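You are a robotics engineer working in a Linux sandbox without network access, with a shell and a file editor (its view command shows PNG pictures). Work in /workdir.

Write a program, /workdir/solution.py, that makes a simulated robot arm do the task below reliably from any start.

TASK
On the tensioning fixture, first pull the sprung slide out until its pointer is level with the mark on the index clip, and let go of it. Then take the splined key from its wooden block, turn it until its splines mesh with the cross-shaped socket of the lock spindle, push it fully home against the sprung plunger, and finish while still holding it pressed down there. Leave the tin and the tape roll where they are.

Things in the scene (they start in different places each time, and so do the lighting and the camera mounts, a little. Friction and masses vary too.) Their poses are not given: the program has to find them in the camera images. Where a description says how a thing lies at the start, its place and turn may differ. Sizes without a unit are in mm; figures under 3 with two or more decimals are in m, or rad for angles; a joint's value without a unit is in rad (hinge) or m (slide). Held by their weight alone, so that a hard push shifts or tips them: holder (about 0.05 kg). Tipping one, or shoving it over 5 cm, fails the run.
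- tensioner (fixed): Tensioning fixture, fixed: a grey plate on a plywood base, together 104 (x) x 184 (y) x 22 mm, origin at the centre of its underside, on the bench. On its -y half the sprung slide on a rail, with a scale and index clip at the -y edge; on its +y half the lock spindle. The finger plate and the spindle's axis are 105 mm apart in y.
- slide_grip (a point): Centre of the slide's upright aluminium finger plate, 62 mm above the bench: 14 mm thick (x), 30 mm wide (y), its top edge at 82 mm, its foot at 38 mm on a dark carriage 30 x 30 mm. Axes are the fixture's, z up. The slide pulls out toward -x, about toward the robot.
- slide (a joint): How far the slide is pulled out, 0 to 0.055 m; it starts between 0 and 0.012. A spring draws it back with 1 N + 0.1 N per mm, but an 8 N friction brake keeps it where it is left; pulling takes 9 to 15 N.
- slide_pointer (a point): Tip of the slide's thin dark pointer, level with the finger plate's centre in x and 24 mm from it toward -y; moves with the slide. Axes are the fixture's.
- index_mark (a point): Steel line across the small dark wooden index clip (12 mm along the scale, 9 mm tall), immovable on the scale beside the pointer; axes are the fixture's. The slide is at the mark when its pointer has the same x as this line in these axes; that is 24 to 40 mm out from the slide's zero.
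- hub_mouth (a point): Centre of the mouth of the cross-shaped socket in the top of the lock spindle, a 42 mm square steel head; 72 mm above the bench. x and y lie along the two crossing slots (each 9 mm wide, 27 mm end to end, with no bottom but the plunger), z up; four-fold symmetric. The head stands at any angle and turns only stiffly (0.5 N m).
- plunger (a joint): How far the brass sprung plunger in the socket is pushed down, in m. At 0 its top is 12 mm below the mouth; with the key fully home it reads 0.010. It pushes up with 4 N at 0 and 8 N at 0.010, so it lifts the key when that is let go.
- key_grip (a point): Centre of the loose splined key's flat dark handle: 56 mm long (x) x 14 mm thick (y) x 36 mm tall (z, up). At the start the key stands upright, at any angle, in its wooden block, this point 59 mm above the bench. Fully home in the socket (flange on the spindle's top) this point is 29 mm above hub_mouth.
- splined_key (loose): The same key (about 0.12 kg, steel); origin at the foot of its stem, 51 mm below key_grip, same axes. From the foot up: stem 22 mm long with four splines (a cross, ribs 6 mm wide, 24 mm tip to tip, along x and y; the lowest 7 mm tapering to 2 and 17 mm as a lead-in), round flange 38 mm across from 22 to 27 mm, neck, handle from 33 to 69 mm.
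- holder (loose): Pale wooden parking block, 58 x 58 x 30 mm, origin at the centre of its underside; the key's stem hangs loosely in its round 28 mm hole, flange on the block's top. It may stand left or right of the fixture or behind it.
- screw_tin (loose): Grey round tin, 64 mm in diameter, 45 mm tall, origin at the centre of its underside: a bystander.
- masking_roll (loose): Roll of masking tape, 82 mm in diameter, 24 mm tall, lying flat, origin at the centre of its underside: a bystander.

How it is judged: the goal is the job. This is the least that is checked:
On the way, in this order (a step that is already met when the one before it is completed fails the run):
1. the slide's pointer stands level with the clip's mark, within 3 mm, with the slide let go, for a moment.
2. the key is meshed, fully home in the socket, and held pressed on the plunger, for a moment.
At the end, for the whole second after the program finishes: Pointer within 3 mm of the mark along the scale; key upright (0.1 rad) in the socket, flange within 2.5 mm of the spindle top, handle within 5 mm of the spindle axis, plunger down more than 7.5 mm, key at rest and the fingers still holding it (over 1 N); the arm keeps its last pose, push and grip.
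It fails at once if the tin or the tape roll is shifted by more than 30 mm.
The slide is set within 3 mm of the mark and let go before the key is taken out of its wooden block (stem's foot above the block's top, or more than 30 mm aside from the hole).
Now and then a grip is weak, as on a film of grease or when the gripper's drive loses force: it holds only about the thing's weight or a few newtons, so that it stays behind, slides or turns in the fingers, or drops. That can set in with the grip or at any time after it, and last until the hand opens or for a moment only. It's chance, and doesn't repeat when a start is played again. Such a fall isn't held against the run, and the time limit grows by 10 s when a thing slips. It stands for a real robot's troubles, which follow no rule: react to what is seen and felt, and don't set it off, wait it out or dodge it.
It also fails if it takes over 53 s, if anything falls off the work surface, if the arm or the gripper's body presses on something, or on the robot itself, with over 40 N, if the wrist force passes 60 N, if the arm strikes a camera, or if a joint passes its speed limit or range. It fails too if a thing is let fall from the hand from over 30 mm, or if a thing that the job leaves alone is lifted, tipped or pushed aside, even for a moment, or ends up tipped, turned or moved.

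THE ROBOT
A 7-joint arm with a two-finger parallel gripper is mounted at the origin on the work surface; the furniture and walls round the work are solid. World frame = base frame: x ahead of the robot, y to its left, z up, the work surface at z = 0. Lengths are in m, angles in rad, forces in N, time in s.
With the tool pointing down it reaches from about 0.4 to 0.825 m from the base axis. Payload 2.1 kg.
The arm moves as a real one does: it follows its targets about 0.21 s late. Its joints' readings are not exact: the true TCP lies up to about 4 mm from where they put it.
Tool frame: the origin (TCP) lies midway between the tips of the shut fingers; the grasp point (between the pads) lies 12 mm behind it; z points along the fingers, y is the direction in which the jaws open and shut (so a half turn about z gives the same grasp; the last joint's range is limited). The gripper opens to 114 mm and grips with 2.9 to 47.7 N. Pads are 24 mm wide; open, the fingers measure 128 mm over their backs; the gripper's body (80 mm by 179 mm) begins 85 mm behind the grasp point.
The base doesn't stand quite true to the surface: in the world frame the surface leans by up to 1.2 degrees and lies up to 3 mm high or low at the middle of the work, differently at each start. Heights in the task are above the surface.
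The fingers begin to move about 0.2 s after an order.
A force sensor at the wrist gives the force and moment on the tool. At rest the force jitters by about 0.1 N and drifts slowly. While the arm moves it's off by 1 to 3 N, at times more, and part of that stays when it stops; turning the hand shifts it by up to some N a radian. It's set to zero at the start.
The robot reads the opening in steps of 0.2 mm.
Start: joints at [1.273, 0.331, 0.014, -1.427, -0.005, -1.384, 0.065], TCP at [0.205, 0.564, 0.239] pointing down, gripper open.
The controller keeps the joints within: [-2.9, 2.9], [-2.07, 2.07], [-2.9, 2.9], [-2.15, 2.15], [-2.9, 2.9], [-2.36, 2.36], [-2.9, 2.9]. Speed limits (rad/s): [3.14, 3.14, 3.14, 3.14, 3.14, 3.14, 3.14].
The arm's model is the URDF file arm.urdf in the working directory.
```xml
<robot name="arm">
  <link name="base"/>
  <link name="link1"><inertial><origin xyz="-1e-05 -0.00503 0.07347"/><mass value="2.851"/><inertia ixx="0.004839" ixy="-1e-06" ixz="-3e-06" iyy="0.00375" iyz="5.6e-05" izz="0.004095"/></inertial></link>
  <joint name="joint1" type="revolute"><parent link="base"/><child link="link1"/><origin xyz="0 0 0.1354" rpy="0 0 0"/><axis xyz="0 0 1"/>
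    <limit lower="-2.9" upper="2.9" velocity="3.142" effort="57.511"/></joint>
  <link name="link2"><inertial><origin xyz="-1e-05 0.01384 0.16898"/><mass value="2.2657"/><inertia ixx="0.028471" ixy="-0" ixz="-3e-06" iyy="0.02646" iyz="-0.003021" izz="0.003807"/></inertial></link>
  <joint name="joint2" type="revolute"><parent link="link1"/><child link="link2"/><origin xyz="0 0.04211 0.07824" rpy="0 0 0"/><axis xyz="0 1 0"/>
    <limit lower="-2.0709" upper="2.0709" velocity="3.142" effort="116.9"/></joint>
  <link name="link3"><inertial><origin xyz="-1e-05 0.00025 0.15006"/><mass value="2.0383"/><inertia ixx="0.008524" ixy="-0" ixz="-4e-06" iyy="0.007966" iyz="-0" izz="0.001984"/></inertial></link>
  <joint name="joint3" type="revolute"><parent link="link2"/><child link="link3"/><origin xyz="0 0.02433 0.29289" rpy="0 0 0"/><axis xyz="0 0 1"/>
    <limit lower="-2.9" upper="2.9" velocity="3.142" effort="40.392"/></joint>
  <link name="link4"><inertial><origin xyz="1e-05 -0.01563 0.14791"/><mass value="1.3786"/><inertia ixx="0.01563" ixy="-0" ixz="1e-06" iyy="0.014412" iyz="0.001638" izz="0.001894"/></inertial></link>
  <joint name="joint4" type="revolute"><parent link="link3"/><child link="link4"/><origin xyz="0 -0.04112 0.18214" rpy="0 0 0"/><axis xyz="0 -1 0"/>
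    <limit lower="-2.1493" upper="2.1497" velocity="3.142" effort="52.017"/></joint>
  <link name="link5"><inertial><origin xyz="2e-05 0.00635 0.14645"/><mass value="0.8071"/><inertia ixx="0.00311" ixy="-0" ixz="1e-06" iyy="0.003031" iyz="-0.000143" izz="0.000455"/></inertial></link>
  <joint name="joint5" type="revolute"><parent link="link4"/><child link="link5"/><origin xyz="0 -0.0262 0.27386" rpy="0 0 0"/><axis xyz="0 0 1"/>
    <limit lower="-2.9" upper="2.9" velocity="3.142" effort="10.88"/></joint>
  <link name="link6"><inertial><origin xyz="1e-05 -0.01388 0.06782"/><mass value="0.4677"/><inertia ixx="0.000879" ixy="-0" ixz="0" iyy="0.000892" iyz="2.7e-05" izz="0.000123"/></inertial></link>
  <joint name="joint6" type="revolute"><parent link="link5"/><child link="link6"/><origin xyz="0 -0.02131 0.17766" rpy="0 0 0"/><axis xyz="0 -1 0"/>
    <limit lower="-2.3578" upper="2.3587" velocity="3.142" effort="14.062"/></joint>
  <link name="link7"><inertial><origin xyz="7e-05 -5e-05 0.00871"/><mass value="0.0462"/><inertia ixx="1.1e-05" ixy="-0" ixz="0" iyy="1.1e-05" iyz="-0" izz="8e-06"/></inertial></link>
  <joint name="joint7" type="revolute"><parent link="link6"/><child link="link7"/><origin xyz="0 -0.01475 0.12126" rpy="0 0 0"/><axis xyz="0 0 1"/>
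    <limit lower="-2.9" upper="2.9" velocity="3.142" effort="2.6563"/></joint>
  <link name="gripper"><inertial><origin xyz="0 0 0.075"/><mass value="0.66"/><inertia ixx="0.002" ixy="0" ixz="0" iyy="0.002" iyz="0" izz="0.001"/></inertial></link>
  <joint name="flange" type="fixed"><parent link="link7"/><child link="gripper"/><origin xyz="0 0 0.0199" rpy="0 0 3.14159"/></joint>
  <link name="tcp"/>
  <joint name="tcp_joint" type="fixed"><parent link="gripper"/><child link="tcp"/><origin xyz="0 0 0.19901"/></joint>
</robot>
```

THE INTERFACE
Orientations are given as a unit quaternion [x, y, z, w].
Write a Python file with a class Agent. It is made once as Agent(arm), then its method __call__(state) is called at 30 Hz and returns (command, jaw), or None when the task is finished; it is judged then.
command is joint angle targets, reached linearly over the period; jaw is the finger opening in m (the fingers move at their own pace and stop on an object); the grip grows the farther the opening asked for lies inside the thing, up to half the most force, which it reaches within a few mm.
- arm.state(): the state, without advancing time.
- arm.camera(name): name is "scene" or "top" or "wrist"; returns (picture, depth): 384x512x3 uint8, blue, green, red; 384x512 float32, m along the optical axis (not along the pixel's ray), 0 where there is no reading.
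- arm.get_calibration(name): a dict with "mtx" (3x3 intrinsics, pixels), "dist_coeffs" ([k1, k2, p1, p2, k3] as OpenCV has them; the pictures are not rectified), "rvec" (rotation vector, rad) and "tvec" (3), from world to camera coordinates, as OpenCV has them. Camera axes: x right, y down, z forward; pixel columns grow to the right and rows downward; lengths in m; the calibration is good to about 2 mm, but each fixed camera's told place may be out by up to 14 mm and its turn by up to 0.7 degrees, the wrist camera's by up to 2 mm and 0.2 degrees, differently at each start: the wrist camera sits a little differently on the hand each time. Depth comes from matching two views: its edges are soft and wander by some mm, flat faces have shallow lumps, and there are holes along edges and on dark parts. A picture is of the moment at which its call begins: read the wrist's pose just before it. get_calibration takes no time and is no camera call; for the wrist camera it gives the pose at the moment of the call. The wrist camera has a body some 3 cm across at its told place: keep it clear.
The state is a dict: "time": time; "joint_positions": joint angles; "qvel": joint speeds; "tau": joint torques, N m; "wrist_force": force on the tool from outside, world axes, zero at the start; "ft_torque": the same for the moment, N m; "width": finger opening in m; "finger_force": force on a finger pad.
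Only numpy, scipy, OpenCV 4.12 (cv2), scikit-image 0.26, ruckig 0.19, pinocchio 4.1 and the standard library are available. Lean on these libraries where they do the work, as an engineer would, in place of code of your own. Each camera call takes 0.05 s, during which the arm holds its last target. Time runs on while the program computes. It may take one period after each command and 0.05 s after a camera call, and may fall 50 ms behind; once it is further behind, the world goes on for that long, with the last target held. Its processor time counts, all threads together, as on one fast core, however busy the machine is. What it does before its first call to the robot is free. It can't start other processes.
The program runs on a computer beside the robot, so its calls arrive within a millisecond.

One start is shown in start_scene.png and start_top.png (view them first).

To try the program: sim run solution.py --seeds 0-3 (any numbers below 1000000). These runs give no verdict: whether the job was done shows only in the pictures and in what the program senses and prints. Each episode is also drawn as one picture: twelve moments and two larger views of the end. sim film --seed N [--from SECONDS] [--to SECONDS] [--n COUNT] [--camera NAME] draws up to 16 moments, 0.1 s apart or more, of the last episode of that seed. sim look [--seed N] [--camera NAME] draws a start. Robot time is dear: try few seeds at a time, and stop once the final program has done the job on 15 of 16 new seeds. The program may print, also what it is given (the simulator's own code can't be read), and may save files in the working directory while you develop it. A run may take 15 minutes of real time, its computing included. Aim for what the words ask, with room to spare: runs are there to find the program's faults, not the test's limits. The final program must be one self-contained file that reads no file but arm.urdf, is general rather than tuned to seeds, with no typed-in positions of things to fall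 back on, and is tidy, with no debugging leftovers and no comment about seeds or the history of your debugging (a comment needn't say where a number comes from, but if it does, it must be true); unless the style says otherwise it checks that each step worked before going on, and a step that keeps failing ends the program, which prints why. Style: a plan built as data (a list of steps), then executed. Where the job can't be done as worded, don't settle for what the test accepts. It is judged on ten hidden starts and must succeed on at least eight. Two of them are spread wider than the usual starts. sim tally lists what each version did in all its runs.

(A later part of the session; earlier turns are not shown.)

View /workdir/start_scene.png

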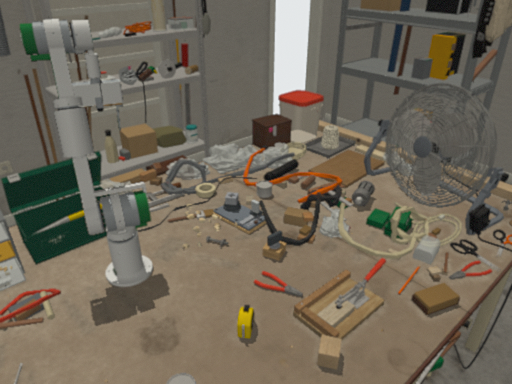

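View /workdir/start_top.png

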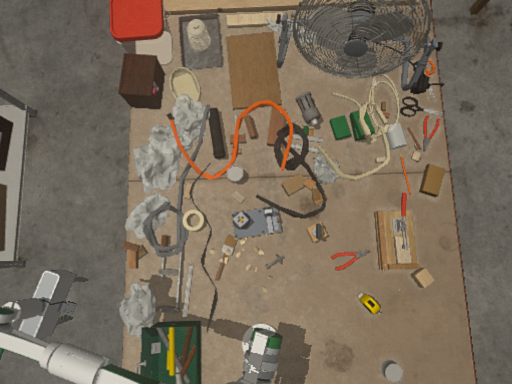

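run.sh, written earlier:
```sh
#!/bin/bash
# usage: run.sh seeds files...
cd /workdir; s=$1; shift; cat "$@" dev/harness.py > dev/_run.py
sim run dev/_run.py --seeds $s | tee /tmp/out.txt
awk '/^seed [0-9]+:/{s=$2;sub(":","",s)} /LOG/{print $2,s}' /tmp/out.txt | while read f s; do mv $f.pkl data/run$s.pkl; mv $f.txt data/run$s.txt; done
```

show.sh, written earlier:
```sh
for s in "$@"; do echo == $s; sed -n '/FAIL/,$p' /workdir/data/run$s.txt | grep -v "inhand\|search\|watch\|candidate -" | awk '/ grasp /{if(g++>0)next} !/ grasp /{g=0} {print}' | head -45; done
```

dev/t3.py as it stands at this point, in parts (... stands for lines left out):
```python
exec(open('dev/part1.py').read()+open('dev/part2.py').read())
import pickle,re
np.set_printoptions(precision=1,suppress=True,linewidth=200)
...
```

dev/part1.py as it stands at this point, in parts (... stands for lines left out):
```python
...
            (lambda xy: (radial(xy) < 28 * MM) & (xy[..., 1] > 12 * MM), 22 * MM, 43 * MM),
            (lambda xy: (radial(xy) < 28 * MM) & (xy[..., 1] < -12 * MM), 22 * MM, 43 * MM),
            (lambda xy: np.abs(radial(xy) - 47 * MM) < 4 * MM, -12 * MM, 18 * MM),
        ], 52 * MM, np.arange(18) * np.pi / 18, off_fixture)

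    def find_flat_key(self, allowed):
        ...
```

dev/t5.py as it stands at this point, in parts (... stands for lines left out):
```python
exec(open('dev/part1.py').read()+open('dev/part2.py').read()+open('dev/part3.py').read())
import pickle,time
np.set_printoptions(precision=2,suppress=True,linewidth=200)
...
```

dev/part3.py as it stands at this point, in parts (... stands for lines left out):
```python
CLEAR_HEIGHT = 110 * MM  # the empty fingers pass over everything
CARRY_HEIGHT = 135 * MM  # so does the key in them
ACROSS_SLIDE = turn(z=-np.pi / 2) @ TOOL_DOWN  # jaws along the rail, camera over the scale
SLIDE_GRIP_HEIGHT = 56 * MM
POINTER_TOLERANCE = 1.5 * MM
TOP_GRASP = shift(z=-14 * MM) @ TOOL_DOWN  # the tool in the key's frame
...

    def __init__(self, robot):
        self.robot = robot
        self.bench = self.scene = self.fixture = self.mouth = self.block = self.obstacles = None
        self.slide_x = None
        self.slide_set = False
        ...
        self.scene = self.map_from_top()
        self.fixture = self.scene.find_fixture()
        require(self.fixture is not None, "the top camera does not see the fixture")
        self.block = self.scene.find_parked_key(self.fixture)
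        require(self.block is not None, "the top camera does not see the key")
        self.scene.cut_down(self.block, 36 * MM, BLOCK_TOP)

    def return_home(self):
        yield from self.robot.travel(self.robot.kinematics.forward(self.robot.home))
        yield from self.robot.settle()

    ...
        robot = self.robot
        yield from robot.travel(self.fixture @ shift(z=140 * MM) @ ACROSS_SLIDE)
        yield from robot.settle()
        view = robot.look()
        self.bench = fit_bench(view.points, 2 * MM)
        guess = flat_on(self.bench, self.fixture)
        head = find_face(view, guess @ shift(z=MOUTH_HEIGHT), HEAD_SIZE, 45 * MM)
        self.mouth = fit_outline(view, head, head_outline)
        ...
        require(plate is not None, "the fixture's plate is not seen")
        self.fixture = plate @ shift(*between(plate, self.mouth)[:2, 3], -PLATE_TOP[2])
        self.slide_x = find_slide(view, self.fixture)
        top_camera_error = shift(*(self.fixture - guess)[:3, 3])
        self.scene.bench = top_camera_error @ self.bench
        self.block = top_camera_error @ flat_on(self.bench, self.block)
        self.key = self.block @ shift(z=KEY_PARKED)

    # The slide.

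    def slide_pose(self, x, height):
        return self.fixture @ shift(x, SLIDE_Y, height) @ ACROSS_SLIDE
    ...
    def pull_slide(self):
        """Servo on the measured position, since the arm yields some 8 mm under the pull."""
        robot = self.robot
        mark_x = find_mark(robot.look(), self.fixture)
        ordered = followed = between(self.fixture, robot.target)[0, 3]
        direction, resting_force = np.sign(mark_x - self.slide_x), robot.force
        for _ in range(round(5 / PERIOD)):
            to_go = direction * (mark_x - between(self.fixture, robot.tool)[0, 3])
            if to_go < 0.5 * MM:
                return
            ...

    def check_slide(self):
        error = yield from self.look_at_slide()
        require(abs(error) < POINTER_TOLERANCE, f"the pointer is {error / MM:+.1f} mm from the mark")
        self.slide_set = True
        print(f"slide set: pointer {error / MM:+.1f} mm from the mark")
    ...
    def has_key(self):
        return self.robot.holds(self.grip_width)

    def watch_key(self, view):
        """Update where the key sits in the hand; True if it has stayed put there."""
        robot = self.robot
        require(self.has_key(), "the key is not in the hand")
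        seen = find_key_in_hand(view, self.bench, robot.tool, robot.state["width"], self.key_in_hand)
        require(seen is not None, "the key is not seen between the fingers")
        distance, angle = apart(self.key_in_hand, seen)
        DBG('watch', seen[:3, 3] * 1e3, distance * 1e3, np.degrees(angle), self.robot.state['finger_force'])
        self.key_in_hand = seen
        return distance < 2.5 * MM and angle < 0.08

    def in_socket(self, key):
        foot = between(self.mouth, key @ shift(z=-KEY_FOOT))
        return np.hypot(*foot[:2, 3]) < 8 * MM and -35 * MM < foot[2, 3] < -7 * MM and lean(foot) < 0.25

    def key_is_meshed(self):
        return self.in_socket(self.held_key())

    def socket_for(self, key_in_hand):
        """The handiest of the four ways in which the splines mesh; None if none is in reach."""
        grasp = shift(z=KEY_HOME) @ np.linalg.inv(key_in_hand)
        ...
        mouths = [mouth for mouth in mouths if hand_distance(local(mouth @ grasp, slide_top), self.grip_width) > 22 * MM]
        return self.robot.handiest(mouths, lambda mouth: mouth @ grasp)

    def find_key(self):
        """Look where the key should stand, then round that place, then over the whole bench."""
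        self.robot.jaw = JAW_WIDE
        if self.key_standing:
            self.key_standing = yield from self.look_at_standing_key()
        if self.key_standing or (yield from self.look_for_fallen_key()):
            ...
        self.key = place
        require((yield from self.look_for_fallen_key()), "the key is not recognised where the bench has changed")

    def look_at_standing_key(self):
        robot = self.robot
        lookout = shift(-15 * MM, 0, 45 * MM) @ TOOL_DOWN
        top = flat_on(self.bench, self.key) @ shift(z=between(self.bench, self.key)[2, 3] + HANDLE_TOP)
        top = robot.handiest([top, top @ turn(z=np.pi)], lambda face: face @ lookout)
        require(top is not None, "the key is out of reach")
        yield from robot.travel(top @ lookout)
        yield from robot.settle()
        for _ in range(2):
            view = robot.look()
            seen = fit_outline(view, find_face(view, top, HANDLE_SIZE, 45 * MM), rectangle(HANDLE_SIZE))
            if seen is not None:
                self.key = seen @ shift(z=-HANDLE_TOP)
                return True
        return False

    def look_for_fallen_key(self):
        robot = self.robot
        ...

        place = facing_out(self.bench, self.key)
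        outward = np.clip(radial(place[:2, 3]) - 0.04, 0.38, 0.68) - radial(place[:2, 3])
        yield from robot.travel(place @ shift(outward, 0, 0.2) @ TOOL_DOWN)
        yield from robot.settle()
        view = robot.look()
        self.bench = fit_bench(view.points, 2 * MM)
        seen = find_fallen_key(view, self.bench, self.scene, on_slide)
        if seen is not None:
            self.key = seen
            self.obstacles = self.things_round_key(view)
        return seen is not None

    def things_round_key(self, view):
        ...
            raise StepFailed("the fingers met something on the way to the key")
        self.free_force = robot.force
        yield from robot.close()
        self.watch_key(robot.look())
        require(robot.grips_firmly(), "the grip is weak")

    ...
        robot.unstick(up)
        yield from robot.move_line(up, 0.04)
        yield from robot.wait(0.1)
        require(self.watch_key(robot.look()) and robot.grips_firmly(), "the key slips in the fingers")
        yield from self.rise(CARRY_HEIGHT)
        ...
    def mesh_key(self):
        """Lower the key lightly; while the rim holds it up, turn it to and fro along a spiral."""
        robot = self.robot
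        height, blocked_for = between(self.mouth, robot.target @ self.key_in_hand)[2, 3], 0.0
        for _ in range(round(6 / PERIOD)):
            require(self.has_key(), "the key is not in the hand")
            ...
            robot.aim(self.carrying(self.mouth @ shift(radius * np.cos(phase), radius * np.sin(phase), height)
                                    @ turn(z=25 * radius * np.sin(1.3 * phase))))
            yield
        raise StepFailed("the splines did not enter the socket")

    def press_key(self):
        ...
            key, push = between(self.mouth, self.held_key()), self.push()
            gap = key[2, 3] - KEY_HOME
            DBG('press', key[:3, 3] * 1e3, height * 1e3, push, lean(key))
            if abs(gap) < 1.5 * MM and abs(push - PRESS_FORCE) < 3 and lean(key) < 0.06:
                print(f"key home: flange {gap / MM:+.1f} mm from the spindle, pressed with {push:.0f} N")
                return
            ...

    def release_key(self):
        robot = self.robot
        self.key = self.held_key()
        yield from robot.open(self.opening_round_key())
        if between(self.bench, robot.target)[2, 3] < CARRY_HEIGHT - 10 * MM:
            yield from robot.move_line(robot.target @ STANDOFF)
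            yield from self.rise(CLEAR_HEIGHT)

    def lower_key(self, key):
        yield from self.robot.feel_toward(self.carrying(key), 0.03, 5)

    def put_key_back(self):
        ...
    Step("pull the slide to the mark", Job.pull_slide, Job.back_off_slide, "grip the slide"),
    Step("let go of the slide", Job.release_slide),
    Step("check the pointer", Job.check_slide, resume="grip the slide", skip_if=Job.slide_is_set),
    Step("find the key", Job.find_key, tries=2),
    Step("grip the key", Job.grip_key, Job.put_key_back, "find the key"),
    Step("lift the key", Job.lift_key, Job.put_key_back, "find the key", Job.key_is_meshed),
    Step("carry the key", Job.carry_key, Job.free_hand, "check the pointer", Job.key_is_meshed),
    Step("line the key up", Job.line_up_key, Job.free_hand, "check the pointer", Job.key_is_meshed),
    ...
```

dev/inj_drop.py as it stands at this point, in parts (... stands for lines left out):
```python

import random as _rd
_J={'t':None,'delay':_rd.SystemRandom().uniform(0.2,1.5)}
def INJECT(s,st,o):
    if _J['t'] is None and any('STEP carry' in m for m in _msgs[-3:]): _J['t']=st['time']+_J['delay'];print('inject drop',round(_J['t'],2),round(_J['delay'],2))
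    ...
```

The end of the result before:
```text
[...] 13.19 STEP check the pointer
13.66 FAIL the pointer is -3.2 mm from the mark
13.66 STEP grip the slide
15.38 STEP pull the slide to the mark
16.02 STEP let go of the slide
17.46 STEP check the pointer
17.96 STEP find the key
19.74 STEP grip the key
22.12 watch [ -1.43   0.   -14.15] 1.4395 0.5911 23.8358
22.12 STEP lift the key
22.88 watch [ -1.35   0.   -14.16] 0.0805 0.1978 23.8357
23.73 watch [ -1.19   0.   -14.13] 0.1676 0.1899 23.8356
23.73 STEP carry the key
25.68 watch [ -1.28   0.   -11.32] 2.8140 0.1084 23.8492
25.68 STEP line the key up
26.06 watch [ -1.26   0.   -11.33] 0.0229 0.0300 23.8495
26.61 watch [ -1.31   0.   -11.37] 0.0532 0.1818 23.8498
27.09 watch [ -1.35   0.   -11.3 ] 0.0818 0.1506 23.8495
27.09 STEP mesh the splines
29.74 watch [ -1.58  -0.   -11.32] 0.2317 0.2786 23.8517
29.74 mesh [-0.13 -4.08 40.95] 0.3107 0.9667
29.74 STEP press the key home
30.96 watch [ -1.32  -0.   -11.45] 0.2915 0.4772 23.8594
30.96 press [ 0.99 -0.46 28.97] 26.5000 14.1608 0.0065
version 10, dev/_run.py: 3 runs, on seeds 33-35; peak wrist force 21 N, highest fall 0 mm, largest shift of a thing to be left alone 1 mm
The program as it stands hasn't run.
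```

```bash
cd /workdir; python3 - <<'E'
def rep(s,a,b):
    assert a in s,a
    return s.replace(a,b)
def cut(s,a,b,new=''):
    i=s.index(a);j=s.index(b,i);return s[:i]+new+s[j:]
s=open('dev/part1.py').read()
s=rep(s,"np.pi / 18, off_fixture)","np.pi / 18, off_fixture, least=0.6)")
open('dev/part1.py','w').write(s)
s=open('dev/part3.py').read()
s=rep(s,"SLIDE_GRIP_HEIGHT = 56","SLIDE_GRIP_HEIGHT = 59")
s=cut(s,"        self.bench = self.scene =","    def rise",'''        self.scene = None  # the top camera's height map of the untouched bench
        self.bench = self.fixture = self.mouth = self.block = None
        self.slide_x = None
        self.slide_trim = 0.0
        self.slide_set = False
        self.key = None  # where the key was last seen at rest, or was let go
        self.key_found = False
        self.key_standing = True
        self.key_in_hand = np.linalg.inv(TOP_GRASP)
        self.grip_width = HANDLE_SIZE[1]
        self.free_force = None  # the wrist's reading just before contact
        self.obstacles = None
        self.bumps = []

''')
s=cut(s,"        self.block = self.scene.find_parked_key","\n    def return_home")
s=cut(s,"        top_camera_error =","\n    # The slide.",'''        # The close look shows how far out the top camera is; move its map to match.
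        self.scene.bench = shift(*(self.fixture - guess)[:3, 3]) @ self.bench
''')
s=rep(s,'''        mark_x = find_mark(robot.look(), self.fixture)
''','''        goal = find_mark(robot.look(), self.fixture) + self.slide_trim
''')
s=rep(s,"np.sign(mark_x - self.slide_x)","np.sign(goal - self.slide_x)");s=rep(s,"direction * (mark_x -","direction * (goal -")
s=rep(s,'''        require(abs(error) < POINTER''','''        self.slide_trim = np.clip(self.slide_trim - error / 2, -2 * MM, 2 * MM)
        require(abs(error) < POINTER''')
s=cut(s,"    def watch_key","        require(seen is not None, \"the key is not seen between",'''    def watch_key(self):
        """Update where the key sits in the hand; True if it has stayed put there."""
        robot = self.robot
        for _ in range(3):
            view = robot.look()
            require(self.has_key(), "the key is not in the hand")
            seen = find_key_in_hand(view, self.bench, robot.tool, robot.state["width"], self.key_in_hand)
            if seen is not None:
                break
''')
s=s.replace("self.watch_key(robot.look())","self.watch_key()")
s=rep(s,'''        view = robot.look()
        self.watch_key(view)
''','''        self.watch_key()
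        view = robot.look()
''')
s=s.replace('''require(self.watch_key() and robot.grips_firmly(), "the key slips in the fingers")''','self.check_hold()')
s=rep(s,'''    def in_socket(self, key):
        foot = between(self.mouth, key @ shift(z=-KEY_FOOT))
''','''    def check_hold(self):
        require(self.watch_key(), "the key slips in the fingers")
        require(self.robot.grips_firmly(), "the grip has gone weak")

    def key_is_meshed(self):
        foot = between(self.mouth, self.held_key() @ shift(z=-KEY_FOOT))
''')
s=rep(s,'''    def key_is_meshed(self):
        return self.in_socket(self.held_key())

''','')
s=cut(s,"    def find_key(self)","    def look_at_standing_key",'''    def block_is_found(self):
        return self.block is not None

    def key_is_found(self):
        return self.key_found

    def find_parked_key(self):
        """Each guess is cut out of the map, so that another try gets the next best one."""
        block = self.scene.find_parked_key(self.fixture)
        require(block is not None, "the top camera does not see the key")
        self.scene.cut_down(block, 36 * MM, BLOCK_TOP)
        self.key = block @ shift(z=KEY_PARKED)
        yield from self.look_at_standing_key()
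        require(self.key_found, "from close by, no key stands there")
        self.block = block

    def find_key_again(self):
        """Look where the key should stand, then round that place, then over the whole bench."""
        if self.key_standing:
            yield from self.look_at_standing_key()
            self.key_standing = self.key_found
        if not self.key_found:
            yield from self.look_for_fallen_key()
        if not self.key_found:
            yield from self.return_home()
            place = self.scene.biggest_gain(self.map_from_top(), self.fixture @ shift(self.slide_x, SLIDE_Y))
            require(place is not None, "the key is nowhere to be seen")
            self.key = place
            yield from self.look_for_fallen_key()
        require(self.key_found, "the key is not recognised where the bench has changed")

''')
s=rep(s,'''        require(top is not None, "the key is out of reach")
''','''        require(top is not None, "the key is out of reach")
        robot.jaw = JAW_WIDE
''')
s=rep(s,'''                self.key = seen @ shift(z=-HANDLE_TOP)
                return True
        return False
''','''                self.key, self.key_found = seen @ shift(z=-HANDLE_TOP), True
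                return
''')
s=rep(s,"        for _ in range(2):\n            view = robot.look()\n            seen = fit_outline","        for _ in range(3):\n            view = robot.look()\n            seen = fit_outline")
s=rep(s,'''        yield from robot.travel(place @''','''        robot.jaw = JAW_WIDE
        yield from robot.travel(place @''')
s=rep(s,'''            self.key = seen
            self.obstacles = self.things_round_key(view)
        return seen is not None
''','''            self.key, self.key_found = seen, True
            self.obstacles = self.things_round_key(view)
''')
s=cut(s,"        height, blocked_for = between","        raise StepFailed(\"the splines",'''        height, blocked = between(self.mouth, robot.target @ self.key_in_hand)[2, 3], 0
        for _ in range(round(6 / PERIOD)):
            require(self.has_key(), "the key is not in the hand")
            deep = between(self.mouth, self.held_key())[2, 3] < KEY_ON_PLUNGER + 2 * MM
            touching = self.push() > MESH_FORCE / 2
            if deep or (touching and blocked % 15 == 0):
                self.watch_key()
                if self.key_is_meshed():
                    DBG('mesh', between(self.mouth, self.held_key())[:3, 3] * 1e3, self.push(), blocked)
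                    foot = between(self.mouth, self.held_key() @ shift(z=-KEY_FOOT))
                    self.mouth = self.mouth @ shift(*foot[:2, 3])
                    return
                height = between(self.mouth, robot.target @ self.key_in_hand)[2, 3]
            blocked += touching
            height -= np.clip(2.5 * MM * (MESH_FORCE - self.push()), -0.01, 0.02) * PERIOD
            searched = max(blocked * PERIOD - 0.3, 0)
            radius, phase = min(3 * MM * searched, 7 * MM), 6 * searched
            robot.aim(self.carrying(self.mouth @ shift(radius * np.cos(phase), radius * np.sin(phase), height)
                                    @ turn(z=25 * radius * np.sin(1.3 * phase))))
            yield
''')
s=rep(s,"foot[2, 3] < -7 * MM","foot[2, 3] < -9 * MM")
s=rep(s,"abs(push - PRESS_FORCE) < 3 and","0.85 < push / PRESS_FORCE < 1.4 and")
s=cut(s,"        self.key = self.held_key()\n        yield from robot.open","\n    def lower_key",'''        self.key, self.key_found = self.held_key(), False
        yield from robot.open(self.opening_round_key())
        if between(self.bench, robot.target)[2, 3] < CARRY_HEIGHT + 20 * MM:
            yield from robot.move_line(robot.target @ STANDOFF)
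        yield from self.rise(np.clip(between(self.bench, self.key)[2, 3] + 45 * MM, CLEAR_HEIGHT, 0.2))
''')
s=rep(s,'''    Step("find the key", Job.find_key, tries=2),
''','''    Step("find the key in its block", Job.find_parked_key, skip_if=Job.block_is_found),
    Step("find the key again", Job.find_key_again, skip_if=Job.key_is_found, tries=2),
''')
s=s.replace('Job.put_key_back, "find the key"','Job.put_key_back, "find the key again"')
open('dev/part3.py','w').write(s)
E
cat > dev/build.sh <<'E'
cd /workdir; cat dev/part[123].py | grep -v "^ *DBG(" > solution.py; python3 -c "import solution" && wc -l solution.py && awk 'length>120{print FILENAME":"FNR}' solution.py
E
bash dev/build.sh; cat solution.py | sed -n '1,520p'
```

```bash
cd /workdir; sed -i 's/uniform(0.2,1.5)/uniform(0.0,2.8)/' dev/inj_drop.py; rm -f data/run4[0-3].*; dev/run.sh 40-43 dev/part[123].py dev/noslide.py dev/inj_drop.py; bash dev/show.sh 40 41 42 43; sim tally | tail -2
```

```text
1294 solution.py
solution.py:943
"""Set the tensioner's slide to the index mark, then press the splined key home.

The job is the list PLAN at the end of the file. Each step is a generator that
yields once per control period and raises StepFailed when its own check fails.
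Poses are 4x4 matrices in the world frame unless their name says otherwise.
"""
from collections import Counter, deque
from contextlib import suppress
from dataclasses import dataclass
from itertools import product
from typing import Callable

import cv2
import numpy as np
import pinocchio as pin
import ruckig
from scipy import ndimage
from scipy.optimize import least_squares, lsq_linear
from scipy.special import expit

cv2.setNumThreads(1)

MM = 1e-3
PERIOD = 1 / 30

# Fixture. Its frame here lies on the bench under the spindle, with the fixture's axes.
PLATE_SIZE = (100 * MM, 180 * MM)
PLATE_TOP = (-15 * MM, -53 * MM, 22 * MM)
HEAD_SIZE = (42 * MM, 42 * MM)
SLOT_SIZE = (27 * MM, 9 * MM)
MOUTH_HEIGHT = 72 * MM
SLIDE_SIZE = (14 * MM, 30 * MM)
SLIDE_Y = -105 * MM
SLIDE_TOP = 82 * MM
CARRIAGE_SIZE = (30 * MM, 30 * MM)
CARRIAGE_TOP = 38 * MM
CLIP_Y = -138 * MM
CLIP_TOP = 31 * MM

# Key. Its frame here is key_grip, the centre of the handle.
HANDLE_SIZE = (56 * MM, 14 * MM, 36 * MM)
HANDLE_TOP = 18 * MM
STEM_WIDTH = 24 * MM
KEY_FOOT = 51 * MM
KEY_PARKED = 59 * MM
KEY_HOME = 29 * MM
KEY_ON_PLUNGER = 39 * MM
BLOCK_TOP = 30 * MM

# Diameter and height of the tin and of the tape roll.
BYSTANDERS = ((64 * MM, 45 * MM), (82 * MM, 24 * MM))

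# Hand.
PAD_WIDTH = 24 * MM
JAW_WIDE = 114 * MM
JAW_SPARE = 26 * MM
JAW_SNUG = 16 * MM
FIRM_GRIP = 18.0


class StepFailed(Exception):
    """A step's check did not pass; the message says why."""


def require(condition, reason):
    if not condition:
        raise StepFailed(reason)


# ---------------------------------------------------------------- geometry

def shift(x=0.0, y=0.0, z=0.0):
    pose = np.eye(4)
    pose[:3, 3] = x, y, z
    return pose


def turn(x=0.0, y=0.0, z=0.0):
    """The pose turned by the rotation vector (x, y, z)."""
    pose = np.eye(4)
    pose[:3, :3] = pin.exp3(np.array([x, y, z], float))
    return pose


def transform(pose, points):
    return points @ pose[:3, :3].T + pose[:3, 3]


def local(pose, points):
    """World points in the frame of the pose."""
    return (points - pose[:3, 3]) @ pose[:3, :3]


def between(frame, pose):
    """The pose as seen from the frame."""
    return np.linalg.inv(frame) @ pose


def lean(pose):
    """The angle between the pose's z axis and that of the frame it is given in."""
    return np.arccos(np.clip(pose[2, 2], -1, 1))


def facing_out(bench, pose):
    """The frame on the bench under the pose, its x axis pointing away from the robot."""
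    x, y = between(bench, pose)[:2, 3]
    return bench @ shift(x, y) @ turn(z=np.arctan2(y, x))


def flat_on(bench, pose):
    """The frame on the bench under the pose, with the same heading."""
    seen = between(bench, pose)
    return bench @ shift(*seen[:2, 3]) @ turn(z=np.arctan2(seen[1, 0], seen[0, 0]))


def apart(a, b):
    """The distance and the angle between two poses."""
    seen = between(a, b)
    return np.linalg.norm(seen[:3, 3]), np.linalg.norm(pin.log3(seen[:3, :3]))


def box_distance(points, size):
    """Signed distance from a centred rectangle or box, negative inside."""
    beyond = np.abs(points) - np.asarray(size) / 2
    return np.linalg.norm(np.maximum(beyond, 0), axis=-1) + np.minimum(beyond.max(-1), 0)


def radial(xy):
    return np.linalg.norm(xy, axis=-1)


def rectangle(size):
    return lambda xy: box_distance(xy, size[:2])


def head_outline(xy):
    """Signed distance from the spindle's top face: a square less the cross."""
    cross = np.minimum(box_distance(xy, SLOT_SIZE), box_distance(xy, SLOT_SIZE[::-1]))
    return np.maximum(box_distance(xy, HEAD_SIZE), -cross)


def key_distance(points):
    """Signed distance from the key: rounded handle, flange and the two ribs of the stem."""
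    rounding = 2.5 * MM
    handle = box_distance(points, np.subtract(HANDLE_SIZE, 2 * rounding)) - rounding
    flange = box_distance(np.c_[np.hypot(points[:, 0], points[:, 1]), points[:, 2] + 26.5 * MM], (38 * MM, 5 * MM))
    ribs = np.c_[np.sort(np.abs(points[:, :2])), points[:, 2] + 40 * MM]
    return np.minimum(np.minimum(handle, flange), box_distance(ribs, (6 * MM, STEM_WIDTH, 22 * MM)))


def key_surface():
    """Points spread over the key's surface, and its normals there."""
    lattice = np.mgrid[-30:30:25j, -21:21:19j, -52:20:30j].reshape(3, -1).T * MM
    lattice = lattice[np.abs(key_distance(lattice)) < 1.2 * MM]
    normals = np.transpose([key_distance(lattice + step) - key_distance(lattice) for step in np.eye(3) * 1e-6])
    normals /= np.linalg.norm(normals, axis=1, keepdims=True)
    return lattice - key_distance(lattice)[:, None] * normals, normals


def hand_distance(points, opening):
    """Signed distance, in the tool frame, from fingers, body, wrist camera and wrist."""
    mirrored = np.c_[points[:, 0], np.abs(points[:, 1]), points[:, 2]]
    boxes = [((0, opening / MM / 2 + 4, -49), (26, 8, 98)), ((0, 0, -150), (80, 179, 106)),
             ((67, 0, -179), (36, 64, 36)), ((0, 0, -290), (90, 90, 180))]
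    return np.min([box_distance(mirrored / MM - centre, size) for centre, size in boxes], axis=0) * MM


TOOL_DOWN = turn(x=np.pi)
KEY_SKIN, KEY_NORMALS = key_surface()

# Ways in which the key rests on a level surface; lying, its foot points along x.
KEY_UPRIGHT = shift(z=KEY_FOOT)
KEY_UPSIDE_DOWN = shift(z=HANDLE_TOP) @ turn(y=np.pi)
KEY_ON_END = shift(z=HANDLE_SIZE[0] / 2) @ turn(y=-np.pi / 2)
KEY_FLAT = shift(z=12 * MM) @ turn(y=-np.radians(106)) @ turn(z=np.pi / 2)


# -------------------------------------------------------------- perception

class View:
    """One picture, with its depth turned into world points (NaN where there is none)."""

    rays = {}

    def __init__(self, calibration, picture, depth, correction=np.zeros(3)):
        self.picture, self.depth = picture, depth
        self.matrix = np.array(calibration["mtx"], float)
        self.distortion = np.array(calibration["dist_coeffs"], float)
        told = shift(*np.ravel(calibration["tvec"])) @ turn(*np.ravel(calibration["rvec"]))
        self.pose = shift(*correction) @ np.linalg.inv(told)
        lens = self.matrix.tobytes()
        if lens not in self.rays:
            pixels = np.dstack(np.indices(depth.shape, float)[::-1]).reshape(-1, 1, 2)
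            flat = cv2.undistortPoints(pixels, self.matrix, self.distortion)
            self.rays[lens] = np.dstack([flat.reshape(*depth.shape, 2), np.ones(depth.shape)])
        self.grid = transform(self.pose, self.rays[lens] * np.where(depth > 0, depth, np.nan)[..., None])
        self.points = self.grid[depth > 0]
        filled = cv2.medianBlur(depth, 3)
        self.nearest, self.farthest = cv2.erode(filled, np.ones((3, 3))), cv2.dilate(filled, np.ones((3, 3)))

    def surfaces_above(self, bench):
        """The points above the bench, without those smeared across depth edges."""
        points = self.grid[(self.depth > 0) & (self.farthest - self.nearest < 0.05 * self.depth)]
        return points[(points - bench[:3, 3]) @ bench[:3, 2] > 7 * MM]

    def sample(self, image, points):
        """The image's values where a 2-D array of world points appears in it."""
        pixels = cv2.projectPoints(local(self.pose, points).reshape(-1, 3), np.zeros(3), np.zeros(3),
                                   self.matrix, self.distortion)[0]
        return cv2.remap(image, pixels.reshape(*points.shape[:2], 2).astype(np.float32), None,
                         cv2.INTER_LINEAR)


def fit_bench(points, noise):
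    """A frame on the bench under the robot's base, z along the bench's normal."""
    points = points[::11]
    terms = np.c_[points[:, :2], np.ones(len(points))]
    plane = np.zeros(3)
    for band in np.r_[np.geomspace(35 * MM, noise, 8), noise, noise]:
        near = np.abs(points[:, 2] - terms @ plane) < band
        require(near.sum() > 500, "the bench is not in view")
        plane = np.linalg.lstsq(terms[near], points[near, 2], rcond=None)[0]
    return shift(z=plane[2]) @ turn(x=plane[1], y=-plane[0])


class HeightMap:
    """Heights above the bench over the arm's reach, for rough searches by shape."""

    CELL = 3 * MM
    CORNER = np.array([0.15, -0.6])
    SHAPE = (240, 400)

    def __init__(self, points, bench):
        self.bench = bench
        points = local(bench, points)
        cells = np.rint((points[:, :2] - self.CORNER) / self.CELL).astype(int)
        inside = ((cells >= 0) & (cells < self.SHAPE)).all(1)
        index = np.ravel_multi_index(cells[inside].T, self.SHAPE)
        total, count = (
            cv2.GaussianBlur(np.bincount(index, w, np.prod(self.SHAPE)).reshape(self.SHAPE), (0, 0), 0.6)
            for w in (points[inside, 2], np.ones(len(index))))
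        self.heights = total / np.where(count > 0.01, count, np.nan)

    def cell(self, points):
        cells = np.rint((local(self.bench, points)[..., :2] - self.CORNER) / self.CELL).astype(int)
        return tuple(np.moveaxis(np.clip(cells, 0, np.subtract(self.SHAPE, 1)), -1, 0))

    def places(self):
        """The bench x and y of every cell."""
        return self.CORNER + self.CELL * np.dstack(np.indices(self.SHAPE))

    def distance_from(self, pose):
        return radial(self.places() - between(self.bench, pose)[:2, 3])

    def cut_down(self, pose, radius, height):
        """Forget what stands above this height round the pose."""
        self.heights[(self.distance_from(pose) < radius) & (self.heights > height)] = height

    def is_new(self, points):
        """Which points stand well above everything that the map has near them."""
        ceiling = ndimage.maximum_filter(np.nan_to_num(self.heights), 5)
        return local(self.bench, points)[:, 2] > ceiling[self.cell(points)] + 5 * MM

    def biggest_gain(self, later, ignored):
        """Where a later map from the same camera has grown most, away from the ignored pose."""
        gain = np.clip(np.nan_to_num(later.heights - self.heights), -25 * MM, 25 * MM)
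        gain[(self.distance_from(ignored) < 25 * MM) | (radial(self.places()) > 0.82)
             | ndimage.binary_dilation(np.fmax(later.heights, self.heights) > 0.14, iterations=10)] = 0
        gain = ndimage.gaussian_filter(gain, 15 * MM / self.CELL)
        return self.peak(gain) if gain.max() > 4 * MM else None

    def peak(self, values):
        """The place on the bench of the cell with the highest value."""
        return self.bench @ shift(*self.places()[np.unravel_index(values.argmax(), self.SHAPE)])

    def clear_spot(self, near):
        """A point on bare bench within easy reach, not far from the pose."""
        room = ndimage.distance_transform_edt(self.heights < 12 * MM) * self.CELL
        awkward = np.abs(radial(self.places()) - 0.56) > 0.07
        return self.peak(np.minimum(room, 65 * MM) - 0.08 * self.distance_from(near) - awkward)

    def search(self, parts, radius, angles, allowed=True, least=0.72):
        """The best pose of a shape made of parts (region, lowest, highest), or None.

        Each part scores the share of its region whose height lies in its band.
        """
        span = np.arange(-round(radius / self.CELL), round(radius / self.CELL) + 1) * self.CELL
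        offsets = np.dstack(np.meshgrid(span, span, indexing="ij"))
        scores = np.zeros((len(angles), *self.SHAPE), np.float32)
        for region, lowest, highest in parts:
            band = ((self.heights > lowest) & (self.heights < highest)).astype(np.float32)
            for score, angle in zip(scores, angles):
                kernel = region(offsets @ turn(z=angle)[:2, :2]).astype(np.float32)
                score += cv2.filter2D(band, -1, kernel / kernel.sum() / len(parts),
                                      borderType=cv2.BORDER_CONSTANT)
        scores *= allowed
        k, i, j = np.unravel_index(scores.argmax(), scores.shape)
        return self.bench @ shift(*self.places()[i, j]) @ turn(z=angles[k]) if scores[k, i, j] > least else None

    def find_fixture(self):
        def plate(xy):
            return box_distance(xy - PLATE_TOP[:2], PLATE_SIZE)

        def slide(xy):
            return box_distance(xy - (0, SLIDE_Y), SLIDE_SIZE)

        return self.search([
            (lambda xy: radial(xy) < 20 * MM, 52 * MM, 85 * MM),
            (lambda xy: slide(xy) < 0, 32 * MM, 95 * MM),
            (lambda xy: (plate(xy) < 0) & (radial(xy) > 35 * MM) & (slide(xy) > 12 * MM), 14 * MM, 35 * MM),
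            (lambda xy: np.abs(plate(xy) - 8 * MM) < 5 * MM, -12 * MM, 12 * MM),
        ], 175 * MM, np.arange(-1.0, 1.01, 0.1))

    def find_parked_key(self, fixture):
        handle = rectangle(HANDLE_SIZE)
        plate = between(self.bench, fixture @ shift(*PLATE_TOP))
        off_fixture = box_distance((self.places() - plate[:2, 3]) @ plate[:2, :2], PLATE_SIZE) > 0

        return self.search([
            (lambda xy: handle(xy) < -2 * MM, 60 * MM, 90 * MM),
            (lambda xy: (radial(xy) < 28 * MM) & (xy[..., 1] > 12 * MM), 22 * MM, 43 * MM),
            (lambda xy: (radial(xy) < 28 * MM) & (xy[..., 1] < -12 * MM), 22 * MM, 43 * MM),
            (lambda xy: np.abs(radial(xy) - 47 * MM) < 4 * MM, -12 * MM, 18 * MM),
        ], 52 * MM, np.arange(18) * np.pi / 18, off_fixture, least=0.6)

    def find_flat_key(self, allowed):
        """The place of a key lying flat on the bench, its foot along x."""
        def handle(xy):
            return box_distance(xy, (HANDLE_SIZE[2], HANDLE_SIZE[0]))

        def stem(xy):
            return box_distance(xy - (33 * MM, 0), (26 * MM, 24 * MM))

        return self.search([
            (lambda xy: (handle(xy) < -2 * MM) & (xy[..., 0] < 0), 11 * MM, 21 * MM),
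            (lambda xy: (handle(xy) < -2 * MM) & (xy[..., 0] > 0), 17 * MM, 27 * MM),
            (lambda xy: stem(xy) < -2 * MM, 21 * MM, 42 * MM),
            (lambda xy: np.abs(np.minimum(handle(xy), stem(xy)) - 7 * MM) < 3 * MM, -8 * MM, 9 * MM),
        ], 60 * MM, np.arange(30) * np.pi / 15, allowed, least=0.55)

    def find_round(self, diameter, height):
        """The place of a round thing whose rim is at this height."""
        return self.search([
            (lambda xy: np.abs(radial(xy) - diameter / 2 + 6 * MM) < 3 * MM, height - 9 * MM, height + 7 * MM),
            (lambda xy: np.abs(radial(xy) - diameter / 2 - 8 * MM) < 3 * MM, -12 * MM, height / 2),
        ], diameter / 2 + 12 * MM, [0.0], least=0.6)


def find_face(view, guess, size, reach):
    """The level face of this size nearest to the guess, roughly, turned as little as may be."""
    points = local(guess, view.grid)
    level = (np.abs(points[..., 2]) < 4 * MM) & (np.hypot(points[..., 0], points[..., 1]) < reach + max(size))
    solid = cv2.morphologyEx(level.astype(np.uint8), cv2.MORPH_CLOSE, np.ones((5, 5)))
    count, labels = cv2.connectedComponents(cv2.morphologyEx(solid, cv2.MORPH_OPEN, np.ones((5, 5))))
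    found = []
    for label in range(1, count):
        face = points[level & (labels == label)]
        if len(face) < 60:
            continue
        centre, sides, degrees = cv2.minAreaRect((face[:, :2] / MM).astype(np.float32))
        for quarter in range(-2, 3):
            if np.abs(np.roll(sides, quarter) * MM - size[:2]).max() < 7 * MM:
                found.append((np.hypot(*centre), abs(degrees + 90 * quarter), degrees + 90 * quarter,
                              *np.multiply(centre, MM), np.median(face[:, 2])))
    if not found:
        return None
    _, _, degrees, *place = min(found)
    return guess @ shift(*place) @ turn(z=np.radians(degrees))


def level_with_face(view, guess, outline):
    """The guess raised or lowered to the face seen inside its outline, or None."""
    points = local(guess, view.points)
    points = points[np.abs(points[:, 2]) < 6 * MM]
    heights = points[outline(points[:, :2]) < -MM, 2]
    return guess @ shift(z=np.median(heights)) if len(heights) > 50 else None


def fit_outline(view, guess, outline, slack=3 * MM):
    """Slide and turn the guess in its own plane until the outline fits the face seen there.

    A pixel is on the face if its point is level with it and off the face if its
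    ray goes on below; pixels that hide the face say nothing. None if the fit is poor.
    """
    if guess is None:
        return None
    points, eye = local(guess, view.points), local(guess, view.pose[:3, 3])
    points = points[points[:, 2] < 3 * MM]
    cut = -4 * MM
    xy = eye[:2] + (points[:, :2] - eye[:2]) * (eye[2] - cut) / (eye[2] - points[:, 2:])
    on_face = points[:, 2] > cut

    def distance(move):
        return outline((xy - move[:2]) @ turn(z=move[2])[:2, :2])

    move = np.zeros(3)
    for band, blur in ((2 * slack, slack / 2), (4 * MM, 0.6 * MM)):
        near = np.flatnonzero(np.abs(distance(move)) < band)
        near = near[::len(near) // 8000 + 1]
        xy, on_face = xy[near], on_face[near]
        if min(on_face.sum(), (~on_face).sum()) < 50:
            return None
        move = least_squares(lambda m: expit(-distance(m) / blur) - on_face, move,
                             x_scale=[MM, MM, 0.03], ftol=1e-4, max_nfev=20).x
    inside = distance(move) < 0
    if on_face[inside].sum() <= 0.6 * inside.sum() or on_face[~inside].sum() >= 0.35 * (~inside).sum():
        return None
    return guess @ shift(*move[:2]) @ turn(z=move[2])


def find_mark(view, fixture):
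    """The fixture x of the steel line between the two brown halves of the index clip."""
    step = 0.2 * MM
    x, y = np.meshgrid(np.arange(-62 * MM, 2 * MM, step), CLIP_Y + np.linspace(-3 * MM, 3 * MM, 7))
    strip = transform(fixture, np.dstack([x, y, np.full_like(x, CLIP_TOP)]))
    blue, _, red = view.sample(view.picture.astype(np.float32), strip).mean(0).T
    brown = (red - blue) / (red + blue + 10)
    away = np.abs(np.arange(-45, 46) * step)
    halves = (away > 1 * MM) & (away < 6 * MM)
    match = ndimage.correlate1d(brown, halves / halves.sum() - ~halves / (~halves).sum())
    require(match.max() > 0.1, "the index clip is not seen on the scale")
    middle = np.abs(x[0] - x[0, match.argmax()]) < 3 * MM
    line = np.maximum(blue[middle] - blue[middle].mean(), 0)
    require(line.max() > 3, "the line on the index clip is not seen")
    return np.average(x[0, middle], weights=line)


def find_slide(view, fixture):
    """The fixture x of the finger plate's centre, which is also that of the pointer."""
    guess = fixture @ shift(-15 * MM, SLIDE_Y, SLIDE_TOP)
    top = fit_outline(view, find_face(view, guess, SLIDE_SIZE, 35 * MM), rectangle(SLIDE_SIZE))
    require(top is not None, "the slide's finger plate is not seen")
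    return between(fixture, top)[0, 3]


def camera_mount_error(view, tool, opening):
    """How far, in tool axes, the open fingers appear from where they are."""
    points = local(tool, view.points)
    points = points[(np.abs(points[:, 2] + 30 * MM) < 20 * MM) & (np.abs(points[:, 0]) < 20 * MM)]
    fronts, pads = [], []
    for side in (-1, 1):
        beyond_pad = side * points[:, 1] - opening / 2
        front = points[(np.abs(beyond_pad - 4 * MM) < 1.5 * MM) & (points[:, 0] > 7 * MM), 0]
        pad = points[(np.abs(beyond_pad) < 4 * MM) & (np.abs(points[:, 0] - 2 * MM) < 6 * MM), 1]
        require(min(len(front), len(pad)) > 30, "the wrist camera does not see the fingers")
        fronts.append(np.median(front))
        pads.append(np.median(pad))
    return np.array([np.mean(fronts) - PAD_WIDTH / 2, np.mean(pads), 0])


def thin_out(points, count):
    return points[::len(points) // count + 1]


def fit_key(points, guess, freedoms=np.eye(6)):
    """Move the guess until the key's surface meets the points.

    The rows of `freedoms` are the allowed motions (shift, turn) in the key's axes.
    """
    def moved(amounts):
        motion = amounts @ freedoms
        return guess @ shift(*motion[:3] * MM) @ turn(*motion[3:] / 30)

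    amounts = np.zeros(len(freedoms))
    for loss, scale in (("cauchy", 4.0), ("arctan", 1.5)):
        amounts = least_squares(lambda a: key_distance(local(moved(a), points)) / MM, amounts,
                                loss=loss, f_scale=scale, x_scale=5.0, ftol=3e-3, max_nfev=12).x
    return moved(amounts)


def key_likeness(view, key):
    """The share of sight lines to the key that end on it, less twice the share that pass through."""
    facing = np.sum(KEY_NORMALS * (local(key, view.pose[:3, 3]) - KEY_SKIN), axis=1) > 0.06
    skin = transform(key, KEY_SKIN[facing])[None]
    through = view.sample(view.nearest, skin)[0] > local(view.pose, skin[0])[:, 2] + 2 * MM
    on_key = np.abs(key_distance(local(key, view.sample(view.grid, skin)[0]))) < 2 * MM
    return np.mean(on_key) - 2 * np.mean(through & ~on_key)


def refit_key(view, key, bench):
    """The key's pose improved with all the points that are close to it."""
    points = view.surfaces_above(bench)
    points = points[radial(points - key[:3, 3]) < 70 * MM]
    for reach in (7 * MM, 3 * MM):
        near = points[key_distance(local(key, points)) < reach]
        if len(near) > 50:
            key = fit_key(thin_out(near, 300), key)
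    return key


def find_fallen_key(view, bench, before, is_known):
    """The key's pose among the things that the height map `before` lacks, or None."""
    points = view.surfaces_above(bench)
    points = points[(points[:, 2] < 0.15) & (radial(points[:, :2] - view.pose[:2, 3]) < 0.24)]
    fresh = thin_out(points[before.is_new(points) & ~is_known(points)], 30000)
    if len(fresh) < 100:
        return None
    colours = view.sample(view.picture, fresh[None])[0].astype(float)
    fresh = fresh[np.ptp(colours, axis=1) < 0.3 * colours.max(1) + 6]  # the key is grey all over
    now = HeightMap(view.points[view.points[:, 2] < 0.15], bench)
    changed = np.zeros(now.SHAPE, bool)
    changed[now.cell(fresh)] = True
    changed = ndimage.binary_opening(changed, np.ones((2, 2)))

    def candidates():
        flat = now.find_flat_key(ndimage.binary_dilation(changed, iterations=7))
        if flat is not None:
            yield flat @ KEY_FLAT
        labels = ndimage.label(ndimage.binary_dilation(changed, iterations=3))[0][now.cell(fresh)]
        clusters = sorted((fresh[labels == label] for label in set(labels) - {0}), key=len, reverse=True)
        for cluster in (thin_out(cluster, 120) for cluster in clusters[:3] if len(cluster) > 150):
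            fits = []
            for rest, eighths in ((KEY_FLAT, 8), (KEY_ON_END, 8), (KEY_UPRIGHT, 4), (KEY_UPSIDE_DOWN, 4)):
                for guess in (turn(z=eighth * np.pi / 4) @ rest for eighth in range(eighths)):
                    upper_side = transform(guess, KEY_SKIN[KEY_NORMALS @ guess[2, :3] > 0.5])
                    fits.append(fit_key(cluster, shift(*cluster.mean(0) - upper_side.mean(0)) @ guess))
            yield from sorted(fits, key=lambda fit: -key_likeness(view, fit))[:3]

    best, best_likeness = None, 0.55
    for candidate in candidates():
```

```text
seed 40: ran (30.32 s, 1.57 s of it while the program computed)
  peaks (forces smoothed over 0.04 s; joint_speed as a share of its limit): {'wrist_N': 16.51, 'joint_speed': 0.64}
  printed:
    inject drop 10.5 0.41
    could not carry the key: the key is not in the hand
    key home: flange +0.2 mm from the spindle, pressed with 15 N
    LOG data/r171961
seed 41: ran (31.12 s, 1.6 s of it while the program computed)
  peaks (forces smoothed over 0.04 s; joint_speed as a share of its limit): {'wrist_N': 16.99, 'joint_speed': 0.63}
  printed:
    inject drop 9.81 0.68
    could not carry the key: the key is not in the hand
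    key home: flange +0.0 mm from the spindle, pressed with 15 N
    LOG data/r610714
seed 42: ran (21.91 s, 2.12 s of it while the program computed)
  peaks (forces smoothed over 0.04 s; joint_speed as a share of its limit): {'wrist_N': 14.17, 'joint_speed': 0.59}
  printed:
    inject drop 11.31 2.25
    could not mesh the splines: the key is not in the hand
    key home: flange +0.1 mm from the spindle, pressed with 14 N
    LOG data/r097517
seed 43: ran (46.13 s, 2.36 s of it while the program computed)
  peaks (forces smoothed over 0.04 s; joint_speed as a share of its limit): {'wrist_N': 15.56, 'joint_speed': 0.63}
  printed:
    inject drop 9.79 0.84
    could not carry the key: the key is not in the hand
    could not carry the key: the key cannot be stood in the socket with this grasp
    key home: flange +0.1 mm from the spindle, pressed with 14 N
    LOG data/r849510
seed 40 drawn, picture: /workdir/pics/film_42_40.png
seed 41 drawn, picture: /workdir/pics/film_42_41.png
seed 42 drawn, picture: /workdir/pics/film_42_42.png
seed 43 drawn, picture: /workdir/pics/film_42_43.png
4 run
== 40
10.80 FAIL the key is not in the hand
12.35 STEP find the key again
13.55 candidate 0.8340 False 1411 [ 506.95 -163.36   10.81] [-0.43 -0.87 -0.26] [-0.9   0.44  0.01]
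13.55 STEP grip the key
13.55 grasp 5.4184 0.0560 75.0000 [ 0.    1.93 -4.52] 36
16.91 refit 0.7646
19.19 STEP lift the key
20.96 STEP carry the key
23.68 STEP line the key up
24.96 outline [-2.09  2.53  2.07] 0.9793 0.1861 988
24.96 STEP mesh the splines
26.16 mesh [-0.18 -0.2  40.65] 0.6091 0
26.16 STEP press the key home
27.34 press [-0.16  0.25 30.04] 26.5000 8.2474 0.0048
28.16 press [-0.26  0.21 29.35] 23.1690 11.0378 0.0064
28.98 press [-0.21  0.26 29.21] 20.3911 14.8681 0.0093
== 41
10.12 FAIL the key is not in the hand
11.67 STEP find the key again
13.97 candidate 0.7883 False 1103 [479.11 205.33   8.07] [ 0.94  0.18 -0.28] [ 0.2  -0.98  0.02]
13.97 STEP grip the key
13.97 grasp 2.2745 0.0560 75.0000 [ 0.    1.93 -4.52] 12
17.57 refit 0.7586
19.92 STEP lift the key
21.68 STEP carry the key
24.37 STEP line the key up
25.65 outline [-2.35  0.41 -0.28] 0.9868 0.1678 1107
25.65 STEP mesh the splines
26.95 mesh [-0.26 -0.67 40.45] -0.4149 0
26.95 STEP press the key home
28.13 press [-0.19  0.14 29.74] 26.5000 8.0026 0.0015
28.95 press [-0.23  0.27 29.01] 23.2616 12.1610 0.0040
29.77 press [-0.28  0.25 29.01] 21.4466 14.6261 0.0091
== 42
11.62 FAIL the key is not in the hand
13.03 STEP find the key again
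14.06 candidate 0.7574 False 1003 [451.7   45.72 112.04] [-0.   -0.01  1.  ] [ 0.99 -0.14 -0.  ]
14.06 STEP grip the key
14.06 grasp -0.5356 0.0140 0.0000 [  0.   0. -14.] 84
16.76 refit 0.7671
19.24 STEP press the key home
20.56 press [ 0.43  0.1  29.11] 26.5000 13.6326 0.0018
== 43
10.11 FAIL the key is not in the hand
11.66 STEP find the key again
13.53 candidate 0.7797 False 1208 [482.61  -6.91  11.96] [-0.96  0.06 -0.28] [ 0.06  1.   -0.01]
13.53 STEP grip the key
13.53 grasp 3.0423 0.0560 105.0000 [ 0.    7.73 -1.93] 34
16.37 refit 0.7310
18.68 STEP lift the key
20.48 STEP carry the key
20.48 FAIL the key cannot be stood in the socket with this grasp
26.63 STEP find the key again
28.53 candidate 0.8480 False 1447 [479.95 118.61  11.18] [ 0.11  0.95 -0.28] [ 0.99 -0.12 -0.01]
28.53 STEP grip the key
28.53 grasp 2.3563 0.0560 75.0000 [ 0.    1.93 -4.52] 34
31.74 refit 0.7881
34.12 STEP lift the key
35.89 STEP carry the key
39.41 STEP line the key up
40.73 outline [-2.61  1.56  0.78] 1.0000 0.2226 1104
40.73 STEP mesh the splines
41.99 mesh [-0.14 -0.98 40.41] 0.1363 0
41.99 STEP press the key home
43.17 press [-0.52  0.43 29.44] 26.5000 8.3439 0.0018
43.96 press [-0.53  0.58 29.13] 23.7989 11.6555 0.0024
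44.77 press [-0.55  0.72 29.06] 21.8100 14.0154 0.0050
version 11, dev/_run.py: 4 runs, on seeds 40-43; peak wrist force 17 N, highest fall 83 mm, largest shift of a thing to be left alone 49 mm
The program as it stands hasn't run.
```

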